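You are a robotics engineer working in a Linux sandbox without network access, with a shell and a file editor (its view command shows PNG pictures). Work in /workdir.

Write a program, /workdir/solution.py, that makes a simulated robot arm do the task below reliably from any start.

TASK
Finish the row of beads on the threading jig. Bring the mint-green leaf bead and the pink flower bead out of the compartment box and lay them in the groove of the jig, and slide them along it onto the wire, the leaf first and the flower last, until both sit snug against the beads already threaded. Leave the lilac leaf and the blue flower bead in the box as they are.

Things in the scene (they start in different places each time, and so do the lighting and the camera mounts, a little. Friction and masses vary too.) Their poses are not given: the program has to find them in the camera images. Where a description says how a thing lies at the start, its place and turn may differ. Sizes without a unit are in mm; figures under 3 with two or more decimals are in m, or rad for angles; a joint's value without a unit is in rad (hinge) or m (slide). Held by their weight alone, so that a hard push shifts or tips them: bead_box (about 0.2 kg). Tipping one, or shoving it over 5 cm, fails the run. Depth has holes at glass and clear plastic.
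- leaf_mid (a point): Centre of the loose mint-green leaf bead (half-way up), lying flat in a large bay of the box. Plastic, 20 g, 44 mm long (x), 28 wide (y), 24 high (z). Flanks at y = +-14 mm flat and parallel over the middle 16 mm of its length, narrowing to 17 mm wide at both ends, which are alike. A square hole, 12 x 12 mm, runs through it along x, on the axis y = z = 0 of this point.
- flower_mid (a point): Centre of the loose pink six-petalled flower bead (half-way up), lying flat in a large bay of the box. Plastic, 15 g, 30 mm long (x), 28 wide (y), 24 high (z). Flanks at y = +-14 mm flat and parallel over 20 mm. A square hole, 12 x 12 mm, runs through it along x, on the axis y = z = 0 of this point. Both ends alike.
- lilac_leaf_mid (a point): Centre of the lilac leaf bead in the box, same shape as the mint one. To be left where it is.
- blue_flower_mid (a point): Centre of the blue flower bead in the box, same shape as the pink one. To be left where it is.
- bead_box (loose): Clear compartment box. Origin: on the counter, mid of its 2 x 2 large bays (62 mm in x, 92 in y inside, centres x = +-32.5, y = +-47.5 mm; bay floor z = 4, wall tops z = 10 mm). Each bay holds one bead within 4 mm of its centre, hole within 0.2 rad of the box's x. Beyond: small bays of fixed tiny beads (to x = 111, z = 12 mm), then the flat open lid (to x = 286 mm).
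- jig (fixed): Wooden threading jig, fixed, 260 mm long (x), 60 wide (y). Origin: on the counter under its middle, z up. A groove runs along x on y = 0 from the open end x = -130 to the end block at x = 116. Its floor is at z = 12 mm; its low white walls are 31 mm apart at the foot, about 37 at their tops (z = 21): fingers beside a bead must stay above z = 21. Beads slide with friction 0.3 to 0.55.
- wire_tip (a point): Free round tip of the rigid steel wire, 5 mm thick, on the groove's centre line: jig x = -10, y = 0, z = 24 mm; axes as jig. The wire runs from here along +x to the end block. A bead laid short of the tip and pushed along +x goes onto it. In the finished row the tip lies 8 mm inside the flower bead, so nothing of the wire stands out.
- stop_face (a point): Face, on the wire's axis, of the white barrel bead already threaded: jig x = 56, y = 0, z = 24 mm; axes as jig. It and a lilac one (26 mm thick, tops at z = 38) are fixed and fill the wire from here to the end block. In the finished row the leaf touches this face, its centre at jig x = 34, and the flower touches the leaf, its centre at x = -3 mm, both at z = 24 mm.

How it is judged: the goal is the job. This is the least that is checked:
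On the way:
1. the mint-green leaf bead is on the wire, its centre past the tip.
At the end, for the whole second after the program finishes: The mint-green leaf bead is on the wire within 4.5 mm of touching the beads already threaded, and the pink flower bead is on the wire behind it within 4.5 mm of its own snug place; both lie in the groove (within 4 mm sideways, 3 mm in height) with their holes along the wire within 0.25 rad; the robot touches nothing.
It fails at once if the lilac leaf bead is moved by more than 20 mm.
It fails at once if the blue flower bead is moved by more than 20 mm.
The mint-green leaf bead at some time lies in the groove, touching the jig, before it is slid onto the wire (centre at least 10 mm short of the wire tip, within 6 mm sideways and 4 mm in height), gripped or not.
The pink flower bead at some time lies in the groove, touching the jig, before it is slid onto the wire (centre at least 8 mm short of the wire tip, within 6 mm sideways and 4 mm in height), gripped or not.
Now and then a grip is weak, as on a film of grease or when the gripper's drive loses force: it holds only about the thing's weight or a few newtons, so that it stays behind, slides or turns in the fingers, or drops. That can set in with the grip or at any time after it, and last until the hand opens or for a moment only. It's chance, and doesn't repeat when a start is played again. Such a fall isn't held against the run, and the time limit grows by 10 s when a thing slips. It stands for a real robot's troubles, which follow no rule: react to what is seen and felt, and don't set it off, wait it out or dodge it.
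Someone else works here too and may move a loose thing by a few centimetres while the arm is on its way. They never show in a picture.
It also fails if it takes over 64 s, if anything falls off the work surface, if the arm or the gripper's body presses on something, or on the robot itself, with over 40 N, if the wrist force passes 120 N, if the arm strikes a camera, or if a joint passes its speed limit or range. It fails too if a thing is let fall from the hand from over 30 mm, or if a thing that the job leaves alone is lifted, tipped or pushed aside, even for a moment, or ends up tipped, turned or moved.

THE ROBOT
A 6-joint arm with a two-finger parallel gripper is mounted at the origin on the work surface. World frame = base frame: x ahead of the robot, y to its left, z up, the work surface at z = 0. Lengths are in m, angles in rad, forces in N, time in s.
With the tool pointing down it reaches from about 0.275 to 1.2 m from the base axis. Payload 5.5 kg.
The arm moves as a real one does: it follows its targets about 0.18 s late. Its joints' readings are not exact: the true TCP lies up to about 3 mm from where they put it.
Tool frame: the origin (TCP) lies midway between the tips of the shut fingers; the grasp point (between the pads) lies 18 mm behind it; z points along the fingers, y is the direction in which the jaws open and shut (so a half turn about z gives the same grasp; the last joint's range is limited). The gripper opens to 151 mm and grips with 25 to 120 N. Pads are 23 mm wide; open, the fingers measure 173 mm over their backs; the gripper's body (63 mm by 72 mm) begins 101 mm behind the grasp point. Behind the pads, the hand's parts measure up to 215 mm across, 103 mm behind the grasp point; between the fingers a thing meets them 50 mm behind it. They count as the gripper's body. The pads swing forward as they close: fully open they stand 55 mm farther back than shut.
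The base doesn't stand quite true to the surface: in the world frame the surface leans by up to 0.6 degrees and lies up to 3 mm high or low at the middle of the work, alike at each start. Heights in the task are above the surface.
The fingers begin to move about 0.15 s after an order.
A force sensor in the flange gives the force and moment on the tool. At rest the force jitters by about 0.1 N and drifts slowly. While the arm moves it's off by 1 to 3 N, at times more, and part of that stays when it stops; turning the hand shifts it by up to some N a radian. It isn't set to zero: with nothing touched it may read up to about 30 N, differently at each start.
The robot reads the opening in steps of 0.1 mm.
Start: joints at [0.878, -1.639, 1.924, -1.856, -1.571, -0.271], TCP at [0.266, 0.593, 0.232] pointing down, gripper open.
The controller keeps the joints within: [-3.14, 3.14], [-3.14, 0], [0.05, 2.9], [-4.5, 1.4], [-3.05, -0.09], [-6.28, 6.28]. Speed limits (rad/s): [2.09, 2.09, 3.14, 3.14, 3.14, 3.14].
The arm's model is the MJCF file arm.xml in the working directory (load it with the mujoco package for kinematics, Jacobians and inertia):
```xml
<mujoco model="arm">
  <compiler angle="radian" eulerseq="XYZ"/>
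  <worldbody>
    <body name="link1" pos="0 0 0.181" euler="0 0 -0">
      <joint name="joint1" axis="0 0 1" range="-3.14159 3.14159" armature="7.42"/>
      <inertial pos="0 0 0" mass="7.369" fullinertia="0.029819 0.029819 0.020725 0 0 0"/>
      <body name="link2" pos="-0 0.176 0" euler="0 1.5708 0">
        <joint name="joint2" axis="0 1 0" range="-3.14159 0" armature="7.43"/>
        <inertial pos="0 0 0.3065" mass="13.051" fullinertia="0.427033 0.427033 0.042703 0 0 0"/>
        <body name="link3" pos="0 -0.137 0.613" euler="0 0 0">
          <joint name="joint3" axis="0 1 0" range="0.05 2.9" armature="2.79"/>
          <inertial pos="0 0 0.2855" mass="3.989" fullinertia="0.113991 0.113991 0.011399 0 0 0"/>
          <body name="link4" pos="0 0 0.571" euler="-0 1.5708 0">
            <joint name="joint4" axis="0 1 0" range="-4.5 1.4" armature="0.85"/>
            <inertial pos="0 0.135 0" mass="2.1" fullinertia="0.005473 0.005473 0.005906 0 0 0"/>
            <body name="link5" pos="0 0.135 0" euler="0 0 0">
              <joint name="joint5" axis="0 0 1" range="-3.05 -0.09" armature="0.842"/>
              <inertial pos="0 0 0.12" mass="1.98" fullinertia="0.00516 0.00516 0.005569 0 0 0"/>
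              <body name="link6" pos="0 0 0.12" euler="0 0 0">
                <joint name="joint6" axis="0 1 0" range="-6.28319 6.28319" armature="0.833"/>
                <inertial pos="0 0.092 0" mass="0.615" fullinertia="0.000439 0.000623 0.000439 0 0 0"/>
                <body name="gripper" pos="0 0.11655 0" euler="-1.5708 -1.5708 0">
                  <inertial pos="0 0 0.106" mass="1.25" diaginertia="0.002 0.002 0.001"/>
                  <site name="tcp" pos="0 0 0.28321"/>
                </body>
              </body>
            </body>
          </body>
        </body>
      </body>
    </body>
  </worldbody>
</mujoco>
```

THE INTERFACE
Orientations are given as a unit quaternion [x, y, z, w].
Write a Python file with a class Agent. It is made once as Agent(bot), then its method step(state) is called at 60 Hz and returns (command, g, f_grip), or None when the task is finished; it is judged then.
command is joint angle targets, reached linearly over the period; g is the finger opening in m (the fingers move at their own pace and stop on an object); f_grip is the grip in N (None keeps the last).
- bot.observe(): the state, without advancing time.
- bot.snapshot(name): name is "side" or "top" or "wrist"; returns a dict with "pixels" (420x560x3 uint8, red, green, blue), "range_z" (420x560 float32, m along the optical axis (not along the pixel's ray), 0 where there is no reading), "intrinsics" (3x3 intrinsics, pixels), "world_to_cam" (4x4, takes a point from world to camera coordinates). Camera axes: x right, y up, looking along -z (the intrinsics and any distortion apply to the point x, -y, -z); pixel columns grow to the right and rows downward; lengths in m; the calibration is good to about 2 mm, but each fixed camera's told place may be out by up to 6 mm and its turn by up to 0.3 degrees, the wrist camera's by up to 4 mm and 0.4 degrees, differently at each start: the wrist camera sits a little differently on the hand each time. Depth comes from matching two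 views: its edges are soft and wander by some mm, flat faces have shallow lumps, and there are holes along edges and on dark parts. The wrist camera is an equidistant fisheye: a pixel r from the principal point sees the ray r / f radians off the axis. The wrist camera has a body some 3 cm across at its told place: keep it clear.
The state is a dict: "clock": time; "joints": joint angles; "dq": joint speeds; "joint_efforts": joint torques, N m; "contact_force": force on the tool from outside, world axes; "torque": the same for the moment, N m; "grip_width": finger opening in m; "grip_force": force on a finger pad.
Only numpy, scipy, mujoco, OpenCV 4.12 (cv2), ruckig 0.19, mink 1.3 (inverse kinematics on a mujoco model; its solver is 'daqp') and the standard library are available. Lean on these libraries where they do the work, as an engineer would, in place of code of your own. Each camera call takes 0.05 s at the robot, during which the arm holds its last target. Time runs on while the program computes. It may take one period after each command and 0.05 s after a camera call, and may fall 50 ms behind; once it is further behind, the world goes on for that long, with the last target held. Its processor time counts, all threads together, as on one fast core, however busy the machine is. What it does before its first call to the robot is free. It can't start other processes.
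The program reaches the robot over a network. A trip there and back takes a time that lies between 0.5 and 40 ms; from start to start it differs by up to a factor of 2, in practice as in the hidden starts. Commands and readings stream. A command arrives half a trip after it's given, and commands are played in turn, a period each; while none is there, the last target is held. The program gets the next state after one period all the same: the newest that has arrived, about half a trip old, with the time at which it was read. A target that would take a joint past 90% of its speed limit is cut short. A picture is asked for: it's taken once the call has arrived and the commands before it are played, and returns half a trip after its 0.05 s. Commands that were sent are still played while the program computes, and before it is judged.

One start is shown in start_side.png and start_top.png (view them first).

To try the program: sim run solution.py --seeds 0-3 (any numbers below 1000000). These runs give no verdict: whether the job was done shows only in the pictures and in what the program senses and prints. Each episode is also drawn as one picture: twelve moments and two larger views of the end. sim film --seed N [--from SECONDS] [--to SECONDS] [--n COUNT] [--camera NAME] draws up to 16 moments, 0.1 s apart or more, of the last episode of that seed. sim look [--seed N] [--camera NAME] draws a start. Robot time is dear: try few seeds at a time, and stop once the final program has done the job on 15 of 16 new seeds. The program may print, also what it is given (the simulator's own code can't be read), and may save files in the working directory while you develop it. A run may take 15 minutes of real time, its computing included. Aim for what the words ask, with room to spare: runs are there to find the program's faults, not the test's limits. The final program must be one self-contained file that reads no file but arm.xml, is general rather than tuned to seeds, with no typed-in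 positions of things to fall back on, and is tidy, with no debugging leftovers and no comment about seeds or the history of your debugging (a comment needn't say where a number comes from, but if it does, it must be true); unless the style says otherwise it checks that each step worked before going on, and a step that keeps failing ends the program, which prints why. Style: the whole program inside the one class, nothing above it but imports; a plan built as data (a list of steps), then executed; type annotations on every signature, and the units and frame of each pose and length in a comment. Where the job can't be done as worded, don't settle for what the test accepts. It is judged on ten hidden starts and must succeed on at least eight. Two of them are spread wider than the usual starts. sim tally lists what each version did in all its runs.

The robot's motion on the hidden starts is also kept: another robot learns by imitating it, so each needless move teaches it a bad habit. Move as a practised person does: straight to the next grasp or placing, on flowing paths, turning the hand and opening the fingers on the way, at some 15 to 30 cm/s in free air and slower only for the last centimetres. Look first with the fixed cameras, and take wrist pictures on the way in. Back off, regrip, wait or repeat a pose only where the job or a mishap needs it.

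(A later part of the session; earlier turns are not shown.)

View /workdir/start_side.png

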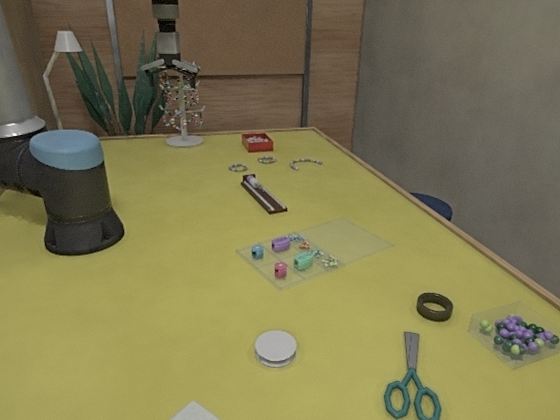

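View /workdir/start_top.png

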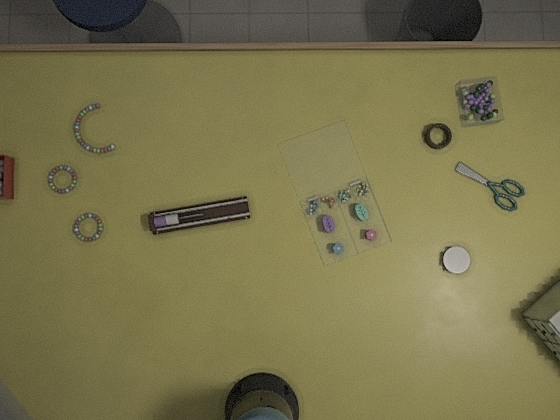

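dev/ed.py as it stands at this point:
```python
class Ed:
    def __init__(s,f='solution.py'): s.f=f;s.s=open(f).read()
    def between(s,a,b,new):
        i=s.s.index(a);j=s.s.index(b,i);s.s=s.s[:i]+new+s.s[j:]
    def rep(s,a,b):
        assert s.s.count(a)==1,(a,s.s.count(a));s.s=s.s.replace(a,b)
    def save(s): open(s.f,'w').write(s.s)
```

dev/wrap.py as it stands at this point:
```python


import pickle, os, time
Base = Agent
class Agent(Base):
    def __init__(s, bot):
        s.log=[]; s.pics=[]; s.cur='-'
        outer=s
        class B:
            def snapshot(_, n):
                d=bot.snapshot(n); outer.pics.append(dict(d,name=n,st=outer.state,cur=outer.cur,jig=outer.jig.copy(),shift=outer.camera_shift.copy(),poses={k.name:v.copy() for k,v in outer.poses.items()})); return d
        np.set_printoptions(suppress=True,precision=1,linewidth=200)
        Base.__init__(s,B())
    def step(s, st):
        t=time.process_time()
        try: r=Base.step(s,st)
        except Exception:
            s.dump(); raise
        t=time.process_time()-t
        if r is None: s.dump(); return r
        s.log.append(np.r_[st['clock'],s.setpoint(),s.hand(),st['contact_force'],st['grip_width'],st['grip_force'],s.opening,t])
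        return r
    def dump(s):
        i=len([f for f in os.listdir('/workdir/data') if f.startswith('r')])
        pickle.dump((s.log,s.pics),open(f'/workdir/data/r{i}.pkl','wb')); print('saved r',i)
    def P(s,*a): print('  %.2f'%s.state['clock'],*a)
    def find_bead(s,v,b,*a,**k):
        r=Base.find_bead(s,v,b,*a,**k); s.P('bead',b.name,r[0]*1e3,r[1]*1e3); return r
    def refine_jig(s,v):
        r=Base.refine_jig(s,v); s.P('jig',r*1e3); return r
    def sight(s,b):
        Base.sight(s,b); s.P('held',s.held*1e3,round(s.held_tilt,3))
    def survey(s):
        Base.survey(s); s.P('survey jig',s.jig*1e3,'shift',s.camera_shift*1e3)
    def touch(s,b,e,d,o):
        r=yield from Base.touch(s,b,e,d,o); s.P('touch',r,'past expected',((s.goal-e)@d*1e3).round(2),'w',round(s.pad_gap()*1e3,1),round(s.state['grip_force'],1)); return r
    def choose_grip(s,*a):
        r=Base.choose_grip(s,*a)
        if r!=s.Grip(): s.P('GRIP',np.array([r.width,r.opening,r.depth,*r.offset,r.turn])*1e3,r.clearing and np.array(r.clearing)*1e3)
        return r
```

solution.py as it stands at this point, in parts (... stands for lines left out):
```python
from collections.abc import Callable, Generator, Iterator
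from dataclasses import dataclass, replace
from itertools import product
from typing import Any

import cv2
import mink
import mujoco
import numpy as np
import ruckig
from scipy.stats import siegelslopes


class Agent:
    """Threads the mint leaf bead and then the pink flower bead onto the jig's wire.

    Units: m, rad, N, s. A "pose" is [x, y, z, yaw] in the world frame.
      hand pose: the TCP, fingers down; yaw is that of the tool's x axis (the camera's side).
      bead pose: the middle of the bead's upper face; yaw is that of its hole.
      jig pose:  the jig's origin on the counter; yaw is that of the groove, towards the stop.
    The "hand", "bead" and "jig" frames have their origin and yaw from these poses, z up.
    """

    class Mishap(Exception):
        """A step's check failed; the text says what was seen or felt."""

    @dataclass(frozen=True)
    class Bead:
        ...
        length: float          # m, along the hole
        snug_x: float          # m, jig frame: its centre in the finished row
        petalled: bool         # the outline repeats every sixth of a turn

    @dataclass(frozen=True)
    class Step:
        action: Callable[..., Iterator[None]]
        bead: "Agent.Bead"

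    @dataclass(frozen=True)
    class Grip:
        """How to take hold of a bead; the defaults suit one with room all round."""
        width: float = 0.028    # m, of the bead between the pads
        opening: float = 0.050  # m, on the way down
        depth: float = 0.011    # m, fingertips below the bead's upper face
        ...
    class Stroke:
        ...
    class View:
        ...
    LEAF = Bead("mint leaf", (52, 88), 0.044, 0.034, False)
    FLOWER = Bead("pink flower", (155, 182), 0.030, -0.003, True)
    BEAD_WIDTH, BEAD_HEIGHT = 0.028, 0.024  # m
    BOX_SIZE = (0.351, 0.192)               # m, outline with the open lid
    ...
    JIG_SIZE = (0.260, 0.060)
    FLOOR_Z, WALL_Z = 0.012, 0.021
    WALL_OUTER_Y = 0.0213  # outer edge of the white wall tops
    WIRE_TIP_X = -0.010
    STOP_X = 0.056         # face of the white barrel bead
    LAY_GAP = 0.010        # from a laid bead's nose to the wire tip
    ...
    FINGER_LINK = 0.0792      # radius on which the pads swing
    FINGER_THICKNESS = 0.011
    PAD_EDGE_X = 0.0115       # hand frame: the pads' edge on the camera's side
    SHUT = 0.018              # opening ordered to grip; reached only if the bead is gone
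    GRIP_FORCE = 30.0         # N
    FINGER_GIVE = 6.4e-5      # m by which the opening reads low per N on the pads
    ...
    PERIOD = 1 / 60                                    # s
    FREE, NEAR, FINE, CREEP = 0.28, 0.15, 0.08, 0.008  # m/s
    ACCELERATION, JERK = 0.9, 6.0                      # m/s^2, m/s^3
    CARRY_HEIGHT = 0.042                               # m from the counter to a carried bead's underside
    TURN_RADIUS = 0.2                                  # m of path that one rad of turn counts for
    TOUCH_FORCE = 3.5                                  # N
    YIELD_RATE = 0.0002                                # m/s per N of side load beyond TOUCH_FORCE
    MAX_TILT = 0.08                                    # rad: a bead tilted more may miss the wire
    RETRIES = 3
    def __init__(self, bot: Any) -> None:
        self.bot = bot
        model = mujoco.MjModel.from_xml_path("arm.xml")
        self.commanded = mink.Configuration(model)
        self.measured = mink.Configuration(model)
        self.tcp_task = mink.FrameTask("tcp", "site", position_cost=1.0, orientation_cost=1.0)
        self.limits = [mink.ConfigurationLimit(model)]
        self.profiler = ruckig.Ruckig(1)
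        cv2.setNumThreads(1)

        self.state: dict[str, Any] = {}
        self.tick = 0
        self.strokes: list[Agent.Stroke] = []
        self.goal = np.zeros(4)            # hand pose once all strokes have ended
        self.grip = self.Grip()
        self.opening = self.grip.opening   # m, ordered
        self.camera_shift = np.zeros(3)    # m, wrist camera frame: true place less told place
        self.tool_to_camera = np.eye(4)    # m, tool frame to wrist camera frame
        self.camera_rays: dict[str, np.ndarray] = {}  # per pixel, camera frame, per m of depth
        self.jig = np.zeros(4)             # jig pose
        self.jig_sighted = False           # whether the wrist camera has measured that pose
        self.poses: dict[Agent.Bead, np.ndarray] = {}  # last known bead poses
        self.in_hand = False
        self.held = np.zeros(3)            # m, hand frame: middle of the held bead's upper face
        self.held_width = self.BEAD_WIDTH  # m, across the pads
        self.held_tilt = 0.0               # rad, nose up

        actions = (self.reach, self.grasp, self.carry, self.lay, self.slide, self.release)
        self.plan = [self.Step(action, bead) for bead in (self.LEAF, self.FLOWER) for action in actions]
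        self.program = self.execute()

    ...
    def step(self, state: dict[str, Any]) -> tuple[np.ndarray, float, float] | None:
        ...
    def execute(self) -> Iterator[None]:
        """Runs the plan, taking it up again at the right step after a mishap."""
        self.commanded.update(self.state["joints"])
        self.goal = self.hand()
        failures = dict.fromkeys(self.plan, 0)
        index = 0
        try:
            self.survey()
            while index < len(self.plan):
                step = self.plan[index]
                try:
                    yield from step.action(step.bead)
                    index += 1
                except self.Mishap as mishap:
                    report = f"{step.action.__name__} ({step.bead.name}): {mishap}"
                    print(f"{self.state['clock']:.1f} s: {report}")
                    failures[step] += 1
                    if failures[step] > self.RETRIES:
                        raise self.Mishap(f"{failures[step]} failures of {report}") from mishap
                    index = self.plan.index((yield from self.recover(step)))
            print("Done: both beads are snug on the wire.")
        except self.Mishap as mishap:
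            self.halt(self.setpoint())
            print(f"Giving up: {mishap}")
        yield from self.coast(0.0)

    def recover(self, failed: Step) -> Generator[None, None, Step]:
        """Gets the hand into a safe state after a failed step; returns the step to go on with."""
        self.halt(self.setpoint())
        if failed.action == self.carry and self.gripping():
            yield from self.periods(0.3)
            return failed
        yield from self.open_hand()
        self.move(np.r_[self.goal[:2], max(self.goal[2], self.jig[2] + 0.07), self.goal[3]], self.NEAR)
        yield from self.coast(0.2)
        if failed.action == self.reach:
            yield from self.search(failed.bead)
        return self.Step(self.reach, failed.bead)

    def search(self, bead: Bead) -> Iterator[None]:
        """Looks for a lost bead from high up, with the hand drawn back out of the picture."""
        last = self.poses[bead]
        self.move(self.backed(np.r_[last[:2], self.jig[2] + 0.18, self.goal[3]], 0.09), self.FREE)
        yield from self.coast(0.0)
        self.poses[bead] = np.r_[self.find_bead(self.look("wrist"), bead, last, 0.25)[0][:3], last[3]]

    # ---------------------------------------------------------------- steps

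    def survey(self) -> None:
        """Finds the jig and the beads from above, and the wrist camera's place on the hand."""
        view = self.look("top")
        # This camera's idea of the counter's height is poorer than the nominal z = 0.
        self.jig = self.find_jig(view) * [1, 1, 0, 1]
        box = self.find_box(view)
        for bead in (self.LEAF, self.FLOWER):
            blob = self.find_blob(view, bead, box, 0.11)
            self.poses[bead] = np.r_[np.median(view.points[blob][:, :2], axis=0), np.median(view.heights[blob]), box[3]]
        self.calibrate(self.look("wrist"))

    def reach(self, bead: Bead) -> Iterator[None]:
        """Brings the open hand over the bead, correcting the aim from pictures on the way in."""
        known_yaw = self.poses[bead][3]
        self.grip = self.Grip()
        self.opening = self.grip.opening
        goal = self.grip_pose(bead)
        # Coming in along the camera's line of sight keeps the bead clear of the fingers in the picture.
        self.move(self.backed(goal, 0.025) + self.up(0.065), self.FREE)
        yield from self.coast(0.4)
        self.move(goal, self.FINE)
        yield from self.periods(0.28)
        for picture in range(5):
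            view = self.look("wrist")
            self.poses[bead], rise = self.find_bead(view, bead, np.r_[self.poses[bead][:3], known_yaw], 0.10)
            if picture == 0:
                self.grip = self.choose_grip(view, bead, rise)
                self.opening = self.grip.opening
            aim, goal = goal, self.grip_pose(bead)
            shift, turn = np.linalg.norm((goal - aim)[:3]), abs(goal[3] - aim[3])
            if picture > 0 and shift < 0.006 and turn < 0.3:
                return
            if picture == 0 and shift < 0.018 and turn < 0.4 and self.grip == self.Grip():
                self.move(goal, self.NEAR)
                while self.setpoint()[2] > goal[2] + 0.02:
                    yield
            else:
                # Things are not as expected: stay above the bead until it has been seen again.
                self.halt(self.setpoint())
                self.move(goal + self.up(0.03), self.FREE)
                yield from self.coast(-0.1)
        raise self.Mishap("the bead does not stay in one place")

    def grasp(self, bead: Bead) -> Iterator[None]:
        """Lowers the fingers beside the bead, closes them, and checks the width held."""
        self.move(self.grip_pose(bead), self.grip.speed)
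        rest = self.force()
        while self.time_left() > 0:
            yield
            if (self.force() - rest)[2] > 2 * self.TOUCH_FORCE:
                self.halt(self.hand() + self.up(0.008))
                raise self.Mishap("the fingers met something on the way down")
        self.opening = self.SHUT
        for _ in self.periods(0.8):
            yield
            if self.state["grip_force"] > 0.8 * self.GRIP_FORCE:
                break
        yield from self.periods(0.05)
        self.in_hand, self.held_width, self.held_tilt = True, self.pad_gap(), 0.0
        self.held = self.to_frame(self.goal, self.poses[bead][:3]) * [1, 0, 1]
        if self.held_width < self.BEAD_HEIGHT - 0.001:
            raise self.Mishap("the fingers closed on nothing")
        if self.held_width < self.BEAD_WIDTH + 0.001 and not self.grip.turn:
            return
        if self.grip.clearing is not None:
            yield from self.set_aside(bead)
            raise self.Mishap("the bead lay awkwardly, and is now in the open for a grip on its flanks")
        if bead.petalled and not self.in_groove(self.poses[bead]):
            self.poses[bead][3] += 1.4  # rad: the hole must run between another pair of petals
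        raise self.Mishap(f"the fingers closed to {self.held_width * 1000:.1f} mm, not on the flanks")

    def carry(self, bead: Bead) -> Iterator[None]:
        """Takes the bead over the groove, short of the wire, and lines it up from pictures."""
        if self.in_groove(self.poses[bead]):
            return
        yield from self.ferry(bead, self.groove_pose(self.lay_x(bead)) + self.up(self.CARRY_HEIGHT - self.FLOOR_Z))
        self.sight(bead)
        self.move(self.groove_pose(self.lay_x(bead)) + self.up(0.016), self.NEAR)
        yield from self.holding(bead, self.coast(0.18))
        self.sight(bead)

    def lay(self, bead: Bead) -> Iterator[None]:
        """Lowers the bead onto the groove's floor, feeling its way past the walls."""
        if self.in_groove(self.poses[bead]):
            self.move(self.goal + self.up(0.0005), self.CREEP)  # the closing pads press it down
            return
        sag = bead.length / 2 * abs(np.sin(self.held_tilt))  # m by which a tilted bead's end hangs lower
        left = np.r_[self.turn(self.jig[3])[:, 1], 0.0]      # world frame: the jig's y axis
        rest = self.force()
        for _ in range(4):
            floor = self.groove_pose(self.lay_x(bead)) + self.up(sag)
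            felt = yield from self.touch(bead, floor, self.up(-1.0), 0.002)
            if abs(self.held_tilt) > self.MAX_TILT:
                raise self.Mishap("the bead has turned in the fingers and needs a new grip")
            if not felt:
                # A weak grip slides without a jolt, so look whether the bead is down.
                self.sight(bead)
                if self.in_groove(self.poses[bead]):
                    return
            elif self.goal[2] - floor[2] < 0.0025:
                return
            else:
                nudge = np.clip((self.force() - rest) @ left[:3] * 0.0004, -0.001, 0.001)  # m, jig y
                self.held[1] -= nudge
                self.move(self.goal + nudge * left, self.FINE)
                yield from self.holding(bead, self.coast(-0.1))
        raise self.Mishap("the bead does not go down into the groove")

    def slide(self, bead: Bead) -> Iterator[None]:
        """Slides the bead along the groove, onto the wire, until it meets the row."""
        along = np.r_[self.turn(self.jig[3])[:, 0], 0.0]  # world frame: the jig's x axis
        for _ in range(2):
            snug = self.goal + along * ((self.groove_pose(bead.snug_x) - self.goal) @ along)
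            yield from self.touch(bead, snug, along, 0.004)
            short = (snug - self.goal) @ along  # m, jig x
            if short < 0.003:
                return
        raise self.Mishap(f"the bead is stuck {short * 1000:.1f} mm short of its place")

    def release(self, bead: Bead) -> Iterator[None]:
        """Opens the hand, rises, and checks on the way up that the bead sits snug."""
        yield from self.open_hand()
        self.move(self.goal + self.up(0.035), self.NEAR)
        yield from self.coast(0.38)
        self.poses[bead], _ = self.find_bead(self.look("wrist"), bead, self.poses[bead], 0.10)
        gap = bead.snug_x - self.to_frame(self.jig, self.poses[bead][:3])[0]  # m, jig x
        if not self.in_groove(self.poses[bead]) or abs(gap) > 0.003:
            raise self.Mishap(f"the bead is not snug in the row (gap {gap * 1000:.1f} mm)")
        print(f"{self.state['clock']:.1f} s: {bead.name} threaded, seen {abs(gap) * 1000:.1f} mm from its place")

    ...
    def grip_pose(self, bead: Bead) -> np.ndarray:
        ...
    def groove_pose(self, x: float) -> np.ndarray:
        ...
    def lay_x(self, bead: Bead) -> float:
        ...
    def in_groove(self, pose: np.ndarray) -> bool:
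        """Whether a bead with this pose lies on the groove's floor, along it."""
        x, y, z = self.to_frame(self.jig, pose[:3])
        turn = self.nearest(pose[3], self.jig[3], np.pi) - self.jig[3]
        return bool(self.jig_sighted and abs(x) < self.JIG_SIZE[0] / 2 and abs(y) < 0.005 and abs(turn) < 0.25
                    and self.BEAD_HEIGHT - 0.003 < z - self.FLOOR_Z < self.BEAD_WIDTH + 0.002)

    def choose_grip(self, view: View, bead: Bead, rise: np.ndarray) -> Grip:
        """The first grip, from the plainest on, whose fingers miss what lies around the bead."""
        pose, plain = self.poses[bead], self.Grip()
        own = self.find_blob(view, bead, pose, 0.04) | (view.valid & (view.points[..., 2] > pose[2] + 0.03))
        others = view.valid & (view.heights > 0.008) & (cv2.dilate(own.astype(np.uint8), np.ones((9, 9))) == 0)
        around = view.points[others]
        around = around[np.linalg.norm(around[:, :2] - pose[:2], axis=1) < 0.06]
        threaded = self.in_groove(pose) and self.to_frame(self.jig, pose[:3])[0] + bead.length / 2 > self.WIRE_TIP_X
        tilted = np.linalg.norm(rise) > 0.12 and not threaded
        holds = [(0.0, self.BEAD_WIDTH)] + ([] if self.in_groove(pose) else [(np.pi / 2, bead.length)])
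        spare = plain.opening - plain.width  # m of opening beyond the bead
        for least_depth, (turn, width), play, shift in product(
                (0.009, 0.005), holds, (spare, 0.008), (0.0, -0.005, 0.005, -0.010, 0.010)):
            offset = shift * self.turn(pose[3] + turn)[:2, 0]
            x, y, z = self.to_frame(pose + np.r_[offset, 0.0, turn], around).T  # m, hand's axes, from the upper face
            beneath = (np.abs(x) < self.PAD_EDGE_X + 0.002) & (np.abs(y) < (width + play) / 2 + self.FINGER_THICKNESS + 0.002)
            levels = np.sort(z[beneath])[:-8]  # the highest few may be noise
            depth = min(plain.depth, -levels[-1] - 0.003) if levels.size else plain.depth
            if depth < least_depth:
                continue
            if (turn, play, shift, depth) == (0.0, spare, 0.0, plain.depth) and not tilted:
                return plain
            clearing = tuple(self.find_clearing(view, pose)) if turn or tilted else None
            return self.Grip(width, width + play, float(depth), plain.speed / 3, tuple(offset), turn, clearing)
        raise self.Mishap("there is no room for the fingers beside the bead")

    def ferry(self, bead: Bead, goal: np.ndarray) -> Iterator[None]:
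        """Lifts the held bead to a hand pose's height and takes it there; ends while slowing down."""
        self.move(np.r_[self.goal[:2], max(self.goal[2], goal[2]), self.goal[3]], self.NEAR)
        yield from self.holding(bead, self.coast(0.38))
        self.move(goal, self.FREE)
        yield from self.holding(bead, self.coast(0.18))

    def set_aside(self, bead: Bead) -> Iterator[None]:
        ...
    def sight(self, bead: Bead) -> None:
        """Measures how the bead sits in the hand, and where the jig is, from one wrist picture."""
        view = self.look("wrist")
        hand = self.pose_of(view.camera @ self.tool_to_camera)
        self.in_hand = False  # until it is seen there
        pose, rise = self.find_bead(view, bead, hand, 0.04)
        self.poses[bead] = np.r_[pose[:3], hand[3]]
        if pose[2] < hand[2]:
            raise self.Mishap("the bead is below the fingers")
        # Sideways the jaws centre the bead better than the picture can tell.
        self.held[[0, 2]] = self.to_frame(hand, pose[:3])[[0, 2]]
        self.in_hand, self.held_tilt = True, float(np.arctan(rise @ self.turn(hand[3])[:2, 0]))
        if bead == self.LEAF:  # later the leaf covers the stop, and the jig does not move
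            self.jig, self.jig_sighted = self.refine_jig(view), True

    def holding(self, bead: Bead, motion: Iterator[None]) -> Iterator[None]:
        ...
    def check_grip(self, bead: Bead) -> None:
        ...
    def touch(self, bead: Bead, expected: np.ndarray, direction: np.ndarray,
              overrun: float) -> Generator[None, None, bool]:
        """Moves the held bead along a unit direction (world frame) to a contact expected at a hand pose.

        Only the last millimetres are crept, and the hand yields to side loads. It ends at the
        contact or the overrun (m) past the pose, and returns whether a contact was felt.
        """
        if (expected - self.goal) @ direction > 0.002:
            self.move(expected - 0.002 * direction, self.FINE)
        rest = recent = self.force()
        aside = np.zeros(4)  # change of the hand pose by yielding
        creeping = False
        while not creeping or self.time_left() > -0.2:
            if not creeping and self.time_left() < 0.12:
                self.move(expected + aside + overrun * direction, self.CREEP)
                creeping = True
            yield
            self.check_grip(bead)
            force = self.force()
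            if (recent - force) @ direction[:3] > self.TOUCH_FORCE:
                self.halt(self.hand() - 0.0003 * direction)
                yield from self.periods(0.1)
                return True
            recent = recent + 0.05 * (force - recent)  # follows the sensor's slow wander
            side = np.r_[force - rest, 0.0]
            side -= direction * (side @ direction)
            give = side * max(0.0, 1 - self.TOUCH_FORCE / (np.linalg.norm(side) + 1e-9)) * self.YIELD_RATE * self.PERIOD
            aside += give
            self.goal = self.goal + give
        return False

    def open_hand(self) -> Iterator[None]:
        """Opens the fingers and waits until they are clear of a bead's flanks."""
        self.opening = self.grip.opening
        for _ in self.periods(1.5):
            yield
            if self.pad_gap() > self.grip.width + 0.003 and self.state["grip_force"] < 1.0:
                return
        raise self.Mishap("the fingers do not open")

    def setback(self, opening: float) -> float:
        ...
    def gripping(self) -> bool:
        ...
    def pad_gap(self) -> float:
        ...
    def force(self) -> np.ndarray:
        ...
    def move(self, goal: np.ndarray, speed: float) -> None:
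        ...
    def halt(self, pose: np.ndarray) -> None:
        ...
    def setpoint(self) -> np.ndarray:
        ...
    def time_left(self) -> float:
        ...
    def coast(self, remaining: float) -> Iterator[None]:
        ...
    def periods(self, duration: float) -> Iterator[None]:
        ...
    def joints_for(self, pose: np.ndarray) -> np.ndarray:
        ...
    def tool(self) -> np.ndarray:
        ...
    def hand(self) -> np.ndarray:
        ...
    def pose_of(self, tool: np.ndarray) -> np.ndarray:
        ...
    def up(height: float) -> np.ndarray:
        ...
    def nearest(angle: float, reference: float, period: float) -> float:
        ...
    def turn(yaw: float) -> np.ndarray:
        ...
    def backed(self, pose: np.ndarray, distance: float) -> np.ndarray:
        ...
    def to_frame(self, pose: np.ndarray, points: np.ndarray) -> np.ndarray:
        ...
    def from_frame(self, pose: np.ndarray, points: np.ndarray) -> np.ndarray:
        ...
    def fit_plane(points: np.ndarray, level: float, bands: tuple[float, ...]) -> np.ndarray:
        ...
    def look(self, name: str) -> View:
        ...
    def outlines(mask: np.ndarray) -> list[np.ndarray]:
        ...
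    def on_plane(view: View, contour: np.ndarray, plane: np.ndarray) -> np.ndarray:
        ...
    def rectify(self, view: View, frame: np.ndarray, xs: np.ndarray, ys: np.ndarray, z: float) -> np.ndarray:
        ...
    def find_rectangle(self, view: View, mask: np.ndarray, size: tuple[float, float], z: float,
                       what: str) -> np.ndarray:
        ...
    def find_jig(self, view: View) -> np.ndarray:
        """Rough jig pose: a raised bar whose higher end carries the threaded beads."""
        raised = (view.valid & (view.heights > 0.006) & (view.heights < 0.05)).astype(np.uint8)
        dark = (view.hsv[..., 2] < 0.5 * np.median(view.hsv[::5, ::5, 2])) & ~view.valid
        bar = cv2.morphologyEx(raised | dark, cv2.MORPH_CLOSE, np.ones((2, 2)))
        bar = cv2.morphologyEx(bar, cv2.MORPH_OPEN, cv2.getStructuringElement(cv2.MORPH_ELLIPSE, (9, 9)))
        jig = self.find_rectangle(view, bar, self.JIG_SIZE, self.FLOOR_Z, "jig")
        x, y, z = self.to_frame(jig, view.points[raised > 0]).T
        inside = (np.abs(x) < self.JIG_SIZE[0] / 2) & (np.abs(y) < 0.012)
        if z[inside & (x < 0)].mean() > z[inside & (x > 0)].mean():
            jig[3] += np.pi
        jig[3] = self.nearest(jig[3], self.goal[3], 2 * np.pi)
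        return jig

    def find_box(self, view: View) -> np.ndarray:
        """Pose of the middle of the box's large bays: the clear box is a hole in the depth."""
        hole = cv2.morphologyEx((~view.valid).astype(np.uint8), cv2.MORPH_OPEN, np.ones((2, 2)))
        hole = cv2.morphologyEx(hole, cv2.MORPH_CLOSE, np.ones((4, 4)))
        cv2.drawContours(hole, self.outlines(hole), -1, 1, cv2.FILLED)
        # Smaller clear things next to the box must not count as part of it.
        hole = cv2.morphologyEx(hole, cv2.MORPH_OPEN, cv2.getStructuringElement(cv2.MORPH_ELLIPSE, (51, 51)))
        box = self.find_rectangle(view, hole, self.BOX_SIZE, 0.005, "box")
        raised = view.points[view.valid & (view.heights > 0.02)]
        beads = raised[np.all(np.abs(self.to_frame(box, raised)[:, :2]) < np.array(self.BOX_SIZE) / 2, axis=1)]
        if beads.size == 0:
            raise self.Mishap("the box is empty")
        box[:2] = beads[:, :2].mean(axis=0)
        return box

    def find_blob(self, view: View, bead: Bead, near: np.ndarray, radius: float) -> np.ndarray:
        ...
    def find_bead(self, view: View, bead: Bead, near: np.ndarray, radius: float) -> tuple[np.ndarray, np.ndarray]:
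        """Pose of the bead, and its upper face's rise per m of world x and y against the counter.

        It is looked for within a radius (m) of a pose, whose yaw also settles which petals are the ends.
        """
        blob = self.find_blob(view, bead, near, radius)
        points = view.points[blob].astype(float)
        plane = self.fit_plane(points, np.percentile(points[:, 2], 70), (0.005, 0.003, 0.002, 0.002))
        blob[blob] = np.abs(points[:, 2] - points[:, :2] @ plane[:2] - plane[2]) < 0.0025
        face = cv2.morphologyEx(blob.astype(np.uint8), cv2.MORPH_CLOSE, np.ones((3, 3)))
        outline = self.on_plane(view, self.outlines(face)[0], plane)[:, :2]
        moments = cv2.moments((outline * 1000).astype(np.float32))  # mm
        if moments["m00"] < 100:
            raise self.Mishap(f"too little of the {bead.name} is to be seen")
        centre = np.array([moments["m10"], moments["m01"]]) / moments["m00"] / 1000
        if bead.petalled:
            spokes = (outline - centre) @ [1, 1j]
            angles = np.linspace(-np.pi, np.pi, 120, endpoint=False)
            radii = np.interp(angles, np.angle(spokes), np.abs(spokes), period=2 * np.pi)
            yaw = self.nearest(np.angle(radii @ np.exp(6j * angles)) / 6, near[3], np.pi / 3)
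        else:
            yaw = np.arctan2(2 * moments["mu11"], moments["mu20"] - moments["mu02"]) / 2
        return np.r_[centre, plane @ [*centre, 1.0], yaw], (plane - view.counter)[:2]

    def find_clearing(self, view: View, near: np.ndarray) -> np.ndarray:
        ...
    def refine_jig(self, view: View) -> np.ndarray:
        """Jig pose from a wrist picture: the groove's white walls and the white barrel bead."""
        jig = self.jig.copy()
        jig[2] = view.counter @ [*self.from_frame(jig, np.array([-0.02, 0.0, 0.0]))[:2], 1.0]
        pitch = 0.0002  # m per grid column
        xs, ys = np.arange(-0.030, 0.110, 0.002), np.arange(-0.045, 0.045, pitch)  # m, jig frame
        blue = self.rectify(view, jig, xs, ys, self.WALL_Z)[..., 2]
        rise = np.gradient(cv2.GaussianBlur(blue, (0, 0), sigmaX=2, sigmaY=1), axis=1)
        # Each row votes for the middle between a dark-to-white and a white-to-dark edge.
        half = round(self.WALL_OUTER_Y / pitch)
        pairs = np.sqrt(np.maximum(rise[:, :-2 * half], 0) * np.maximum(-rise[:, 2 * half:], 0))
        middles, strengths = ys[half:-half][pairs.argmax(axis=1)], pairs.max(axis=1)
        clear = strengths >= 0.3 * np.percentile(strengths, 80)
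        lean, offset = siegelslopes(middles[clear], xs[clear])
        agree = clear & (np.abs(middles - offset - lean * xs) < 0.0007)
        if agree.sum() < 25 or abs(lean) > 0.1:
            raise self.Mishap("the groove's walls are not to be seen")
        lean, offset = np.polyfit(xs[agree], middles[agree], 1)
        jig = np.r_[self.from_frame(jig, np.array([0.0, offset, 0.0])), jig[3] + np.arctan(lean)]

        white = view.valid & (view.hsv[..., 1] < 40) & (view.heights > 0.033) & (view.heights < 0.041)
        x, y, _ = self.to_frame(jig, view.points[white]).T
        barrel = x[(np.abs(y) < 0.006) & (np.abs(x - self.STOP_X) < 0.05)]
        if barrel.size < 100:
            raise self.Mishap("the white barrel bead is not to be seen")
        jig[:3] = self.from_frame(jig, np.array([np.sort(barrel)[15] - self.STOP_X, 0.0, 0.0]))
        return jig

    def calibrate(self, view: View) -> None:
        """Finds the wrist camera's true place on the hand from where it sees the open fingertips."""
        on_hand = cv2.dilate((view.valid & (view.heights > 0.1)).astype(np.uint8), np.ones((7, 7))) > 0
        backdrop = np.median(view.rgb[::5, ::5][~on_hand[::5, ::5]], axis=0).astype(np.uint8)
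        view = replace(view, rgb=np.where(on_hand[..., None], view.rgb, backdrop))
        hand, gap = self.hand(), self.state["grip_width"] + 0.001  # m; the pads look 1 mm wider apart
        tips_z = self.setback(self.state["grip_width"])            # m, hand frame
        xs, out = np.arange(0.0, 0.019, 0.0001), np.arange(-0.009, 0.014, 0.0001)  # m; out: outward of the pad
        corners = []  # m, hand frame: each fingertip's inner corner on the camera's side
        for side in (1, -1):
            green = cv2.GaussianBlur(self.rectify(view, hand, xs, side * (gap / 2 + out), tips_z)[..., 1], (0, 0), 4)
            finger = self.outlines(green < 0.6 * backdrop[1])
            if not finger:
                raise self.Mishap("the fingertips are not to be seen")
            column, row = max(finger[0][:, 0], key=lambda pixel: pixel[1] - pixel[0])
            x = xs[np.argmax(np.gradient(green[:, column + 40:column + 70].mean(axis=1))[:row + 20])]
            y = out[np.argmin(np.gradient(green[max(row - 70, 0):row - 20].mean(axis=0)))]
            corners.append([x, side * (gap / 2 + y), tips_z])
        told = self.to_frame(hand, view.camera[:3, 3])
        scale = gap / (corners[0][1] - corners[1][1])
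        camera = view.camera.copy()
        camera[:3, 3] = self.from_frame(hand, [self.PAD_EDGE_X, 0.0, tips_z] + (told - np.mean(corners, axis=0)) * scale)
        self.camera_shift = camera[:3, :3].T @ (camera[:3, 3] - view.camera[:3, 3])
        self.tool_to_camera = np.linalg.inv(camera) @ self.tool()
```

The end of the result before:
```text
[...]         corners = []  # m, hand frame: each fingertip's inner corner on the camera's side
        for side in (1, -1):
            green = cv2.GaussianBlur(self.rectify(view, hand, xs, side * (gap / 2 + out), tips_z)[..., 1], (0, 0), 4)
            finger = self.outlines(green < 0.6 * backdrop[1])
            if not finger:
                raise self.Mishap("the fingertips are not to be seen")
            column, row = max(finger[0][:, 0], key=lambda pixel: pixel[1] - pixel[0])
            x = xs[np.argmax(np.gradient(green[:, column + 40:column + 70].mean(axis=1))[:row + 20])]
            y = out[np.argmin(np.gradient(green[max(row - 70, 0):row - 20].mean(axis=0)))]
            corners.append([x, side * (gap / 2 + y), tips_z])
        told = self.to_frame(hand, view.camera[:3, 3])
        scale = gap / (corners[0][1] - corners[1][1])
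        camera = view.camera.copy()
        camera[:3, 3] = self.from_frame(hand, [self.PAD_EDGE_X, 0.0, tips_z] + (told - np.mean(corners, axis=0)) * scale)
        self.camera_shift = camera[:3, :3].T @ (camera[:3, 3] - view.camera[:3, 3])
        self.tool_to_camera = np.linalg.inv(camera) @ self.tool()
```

```bash
cd /workdir; cat > dev/x.py <<'E'
from ed import Ed
e=Ed()
e.rep("from dataclasses import","from contextlib import suppress\nfrom dataclasses import")
e.rep('''    Units: m, rad, N, s. A "pose" is [x, y, z, yaw] in the world frame.''','''    Units throughout: m, rad, N, s. A "pose" is [x, y, z, yaw] in the world frame.''')
e.rep('''        bead: "Agent.Bead"
''','''        bead: "Agent.Bead | None" = None

        def play(self) -> Iterator[None]:
            return self.action(self.bead) if self.bead else self.action()

        def __str__(self) -> str:
            return self.action.__name__ + (f" ({self.bead.name})" if self.bead else "")
''')
e.rep('''        self.plan = [self.Step(action, bead) for bead in (self.LEAF, self.FLOWER) for action in actions]
''','''        self.plan = [self.Step(self.survey)]
        self.plan += [self.Step(action, bead) for bead in (self.LEAF, self.FLOWER) for action in actions]
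''')
e.rep("        self.opening = self.grip.opening   # m, ordered\n","        self.opening = 0.0                 # m, ordered\n")
e.rep("        self.goal = self.hand()\n        failures","        self.goal, self.opening = self.hand(), self.state[\"grip_width\"]\n        failures")
e.rep("            self.survey()\n","")
e.rep("yield from step.action(step.bead)","yield from step.play()")
e.rep('''                    report = f"{step.action.__name__} ({step.bead.name}): {mishap}"
                    print(f"{self.state['clock']:.1f} s: {report}")
''','''                    self.report(f"{step}: {mishap}")
''')
e.rep('''f"{failures[step]} failures of {report}"''','''f"{step} failed {failures[step]} times: {mishap}"''')
e.rep('''print("Done: both beads are snug on the wire.")''','''self.report("done: both beads are snug on the wire")''')
e.rep('''print(f"Giving up: {mishap}")''','''self.report(f"giving up: {mishap}")''')
e.rep('''    def recover(''','''    def report(self, text: str) -> None:
        print(f"{self.state['clock']:.1f} s: {text}")

    def recover(''')
e.rep("if failed.action == self.carry and self.gripping():","if failed.action == self.survey or (failed.action == self.carry and self.gripping()):")
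e.rep('''        self.move(np.r_[self.goal[:2], max(self.goal[2], self.jig[2] + 0.07), self.goal[3]], self.NEAR)
''','''        self.rise_to(self.jig[2] + 0.07)  # m, world z: clear of the jig and the beads
''')
e.rep('''        self.move(np.r_[self.goal[:2], max(self.goal[2], goal[2]), self.goal[3]], self.NEAR)
''','''        self.rise_to(goal[2])
''')
e.rep('''    def halt(''','''    def rise_to(self, z: float) -> None:
        """Starts a stroke straight up to a height (m, world z), unless the hand is higher already."""
        self.move(self.goal + self.up(max(z - self.goal[2], 0.0)), self.NEAR)

    def halt(''')
e.rep('''        last = self.poses[bead]
        self.move(self.backed(np.r_[last[:2], self.jig[2] + 0.18, self.goal[3]], 0.09), self.FREE)
''','''        last = self.poses[bead]                                     # bead pose
        above = np.r_[last[:2], self.jig[2] + 0.18, self.goal[3]]  # hand pose
        self.move(self.backed(above, 0.09), self.FREE)
''')
e.between("    def survey(","    def reach(",'''    def survey(self) -> Iterator[None]:
        """Finds the jig and the beads from above, and the wrist camera's place on the hand."""
        view = self.look("top")
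        # Heights count from the nominal counter, z = 0, which is truer than this camera's told place.
        self.jig = self.find_jig(view) * [1, 1, 0, 1]
        box = self.find_box(view)  # box pose
        for bead in (self.LEAF, self.FLOWER):
            blob = self.find_blob(view, bead, box, 0.11)
            middle = np.median(view.points[blob], axis=0)  # m, world frame
            self.poses[bead] = np.r_[middle[:2], np.median(view.heights[blob]), box[3]]
        self.calibrate(self.look("wrist"))
        yield

''')
e.rep("        known_yaw = self.poses[bead][3]\n","        known_yaw = self.poses[bead][3]  # rad, world frame\n")
e.rep("        goal = self.grip_pose(bead)\n        # Coming","        goal = self.grip_pose(bead)      # hand pose\n        # Coming")
e.rep('''abs(goal[3] - aim[3])
            if picture > 0 and shift < 0.006 and turn < 0.3:
                return
''','''abs(goal[3] - aim[3])  # m, rad
            if picture > 0 and shift < 0.006 and turn < 0.3:
                if bead == self.LEAF:
                    with suppress(self.Mishap):  # the flower's place is brought up to date if it is in view
                        self.poses[self.FLOWER][:3] = self.find_bead(view, self.FLOWER, self.poses[self.FLOWER], 0.06)[0][:3]
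                return
''')
e.rep('''                    with suppress(self.Mishap):  # the flower's place is brought up to date if it is in view
                        self.poses[self.FLOWER][:3] = self.find_bead(view, self.FLOWER, self.poses[self.FLOWER], 0.06)[0][:3]
''','''                    self.glimpse(view, self.FLOWER)
''')
e.rep('''    def choose_grip(''','''    def glimpse(self, view: View, bead: Bead) -> None:
        """Brings a waiting bead's place up to date, if the picture happens to show it."""
        with suppress(self.Mishap):
            self.poses[bead][:3] = self.find_bead(view, bead, self.poses[bead], 0.06)[0][:3]

    def choose_grip(''')
e.rep("while self.setpoint()[2] > goal[2] + 0.02:","while self.setpoint()[2] > goal[2] + 0.02:  # m, world z: the fingers still clear the bead")
e.between('''        self.opening = self.SHUT
''','''        self.in_hand, self.held_width, self.held_tilt = True, self.pad''','''        firm = yield from self.close_hand()
        if not firm and self.pad_gap() > self.BEAD_HEIGHT - 0.001:
            self.report(f"the grip on the {bead.name} is weak; gripping anew")
            yield from self.open_hand()
            yield from self.close_hand()
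''')
e.rep('''    def open_hand(''','''    def close_hand(self) -> Generator[None, None, bool]:
        """Closes the fingers; returns whether the grip came up to its force."""
        self.opening = self.SHUT
        for _ in self.periods(0.7):
            yield
            if self.state["grip_force"] > 0.8 * self.GRIP_FORCE:
                yield from self.periods(0.05)
                return True
        return False

    def open_hand(''')
e.rep('''        yield from self.ferry(bead, self.groove_pose(self.lay_x(bead)) + self.up(self.CARRY_HEIGHT - self.FLOOR_Z))
''','''        floor = self.groove_pose(self.lay_x(bead))  # hand pose
        yield from self.ferry(bead, floor + self.up(self.CARRY_HEIGHT - self.FLOOR_Z))
''')
e.rep("self.groove_pose(self.lay_x(bead)) + self.up(0.016), self.NEAR)","self.groove_pose(self.lay_x(bead)) + self.up(0.016), self.NEAR)  # m: just above the wire")
e.rep("self.lay_x(bead)) + self.up(sag)","self.lay_x(bead)) + self.up(sag)  # hand pose")
e.rep("- self.goal) @ along)\n","- self.goal) @ along)  # hand pose\n")
e.rep('''        print(f"{self.state['clock']:.1f} s: {bead.name} threaded, seen {abs(gap) * 1000:.1f} mm from its place")''','''        lie = "flat" if self.held_width > (self.BEAD_WIDTH + self.BEAD_HEIGHT) / 2 else "on its flank"
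        self.report(f"{bead.name} threaded, lying {lie}, seen {abs(gap) * 1000:.1f} mm from its place")''')
e.rep('''        x, y, z = self.to_frame(self.jig, pose[:3])
        turn = self.nearest(pose[3], self.jig[3], np.pi) - self.jig[3]
''','''        x, y, z = self.to_frame(self.jig, pose[:3])                    # m, jig frame
        turn = self.nearest(pose[3], self.jig[3], np.pi) - self.jig[3]  # rad, jig frame
''')
e.rep('''        """The first grip, from the plainest on, whose fingers miss what lies around the bead."""''','''        """The first grip, from the plainest on, whose fingers miss what lies around the bead.

        The rise is that of the bead's upper face, per m of world x and y.
        """''')
e.rep("        around = view.points[others]\n","        around = view.points[others]  # m, world frame\n")
e.rep('''            offset = shift * self.turn(pose[3] + turn)[:2, 0]
''','''            offset = shift * self.turn(pose[3] + turn)[:2, 0]  # m, world x and y: along the pads
''')
e.rep('''            beneath = (np.abs(x) < self.PAD_EDGE_X + 0.002) & (np.abs(y) < (width + play) / 2 + self.FINGER_THICKNESS + 0.002)
''','''            backs_y = (width + play) / 2 + self.FINGER_THICKNESS  # m, hand frame: the fingers' backs
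            beneath = (np.abs(x) < self.PAD_EDGE_X + 0.002) & (np.abs(y) < backs_y + 0.002)
''')
e.rep("        hand = self.pose_of(view.camera @ self.tool_to_camera)\n","        hand = self.pose_of(view.camera @ self.tool_to_camera)  # hand pose when the picture was taken\n")
e.rep('''            side = np.r_[force - rest, 0.0]
''','''            side = np.r_[force - rest, 0.0]            # N, world axes
''')
e.rep('''            give = side * max(0.0, 1 - self.TOUCH_FORCE / (np.linalg.norm(side) + 1e-9)) * self.YIELD_RATE * self.PERIOD
''','''            excess = side * max(0.0, 1 - self.TOUCH_FORCE / (np.linalg.norm(side) + 1e-9))
            give = excess * self.YIELD_RATE * self.PERIOD  # m, world frame
''')
e.rep("        x, y, z = self.to_frame(jig, view.points[raised > 0]).T\n","        x, y, z = self.to_frame(jig, view.points[raised > 0]).T  # m, jig frame\n")
e.rep("        raised = view.points[view.valid & (view.heights > 0.02)]\n","        raised = view.points[view.valid & (view.heights > 0.02)]  # m, world frame\n")
e.rep("        points = view.points[blob].astype(float)\n","        points = view.points[blob].astype(float)  # m, world frame\n")
e.rep("self.outlines(face)[0], plane)[:, :2]\n","self.outlines(face)[0], plane)[:, :2]  # m, world x and y\n")
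e.rep("        lean, offset = np.polyfit(xs[agree], middles[agree], 1)\n","        lean, offset = np.polyfit(xs[agree], middles[agree], 1)  # centre line in the jig frame: m per m, m\n")
e.rep("        x, y, _ = self.to_frame(jig, view.points[white]).T\n","        x, y, _ = self.to_frame(jig, view.points[white]).T  # m, jig frame\n")
e.rep('''        jig[:3] = self.from_frame(jig, np.array([np.sort(barrel)[15] - self.STOP_X, 0.0, 0.0]))
''','''        face = np.sort(barrel)[15]  # m, jig x; the nearest few may be noise
        jig[:3] = self.from_frame(jig, np.array([face - self.STOP_X, 0.0, 0.0]))
''')
e.between("        told = self.to_frame(hand","        self.camera_shift = camera",'''        told = self.to_frame(hand, view.camera[:3, 3])  # m, hand frame: the camera's told place
        scale = gap / (corners[0][1] - corners[1][1])   # the fingertips' true distance from it over the told one
        place = [self.PAD_EDGE_X, 0.0, tips_z] + (told - np.mean(corners, axis=0)) * scale  # m, hand frame
        if np.abs(place - told).max() > 0.008:
            raise self.Mishap("the fingertips are not seen where they should be")
        camera = view.camera.copy()
        camera[:3, 3] = self.from_frame(hand, place)
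''')
e.rep('''      jig pose:  the jig's origin on the counter; yaw is that of the groove, towards the stop.
''','''      jig pose:  the jig's origin on the counter; yaw is that of the groove, towards the stop.
      box pose:  the middle of the four large beads, on the counter; yaw is that of the box's length.
''')
e.rep('''"""Pose of the middle of the box's large bays: the clear box is a hole in the depth."""''','''"""Box pose: the clear box is a hole in the depth, with the beads as islands in it."""''')
e.save()
w=Ed('dev/wrap.py');w.rep("Base.survey(s); s.P","yield from Base.survey(s); s.P");w.save()
E
python dev/x.py; awk 'length>120{print FILENAME": "FNR": "length}' solution.py; python -m pyflakes solution.py 2>&1 | head -3; sim run solution.py --seeds 100-103
```

```text
seed 100: ran (2.46 s)
  peaks (forces smoothed over 0.04 s; joint_speed as a share of its limit): {'wrist_N': 0.04, 'joint_speed': 0.0}
  printed:
    0.0 s: survey: the pink flower is not to be seen
    0.4 s: survey: the pink flower is not to be seen
    0.7 s: survey: the pink flower is not to be seen
    1.1 s: survey: the pink flower is not to be seen
    1.1 s: giving up: survey failed 4 times: the pink flower is not to be seen
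seed 101: ran (21.91 s)
  peaks (forces smoothed over 0.04 s; joint_speed as a share of its limit): {'wrist_N': 10.42, 'joint_speed': 0.29}
  printed:
    11.0 s: mint leaf threaded, lying flat, seen 0.5 mm from its place
    20.1 s: pink flower threaded, lying flat, seen 0.8 mm from its place
    20.1 s: done: both beads are snug on the wire
seed 102: ran (22.8 s)
  peaks (forces smoothed over 0.04 s; joint_speed as a share of its limit): {'wrist_N': 10.23, 'joint_speed': 0.33}
  printed:
    5.5 s: carry (mint leaf): the bead slipped out of the fingers
    13.0 s: mint leaf threaded, lying flat, seen 0.1 mm from its place
    21.1 s: pink flower threaded, lying flat, seen 0.0 mm from its place
    21.1 s: done: both beads are snug on the wire
seed 103: ran (19.97 s)
  peaks (forces smoothed over 0.04 s; joint_speed as a share of its limit): {'wrist_N': 11.65, 'joint_speed': 0.38}
  printed:
    9.9 s: mint leaf threaded, lying flat, seen 0.5 mm from its place
    18.2 s: pink flower threaded, lying flat, seen 0.5 mm from its place
    18.2 s: done: both beads are snug on the wire
seed 100 drawn, picture: /workdir/pics/film_27_100.png
seed 101 drawn, picture: /workdir/pics/film_27_101.png
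seed 102 drawn, picture: /workdir/pics/film_27_102.png
seed 103 drawn, picture: /workdir/pics/film_27_103.png
4 run
```

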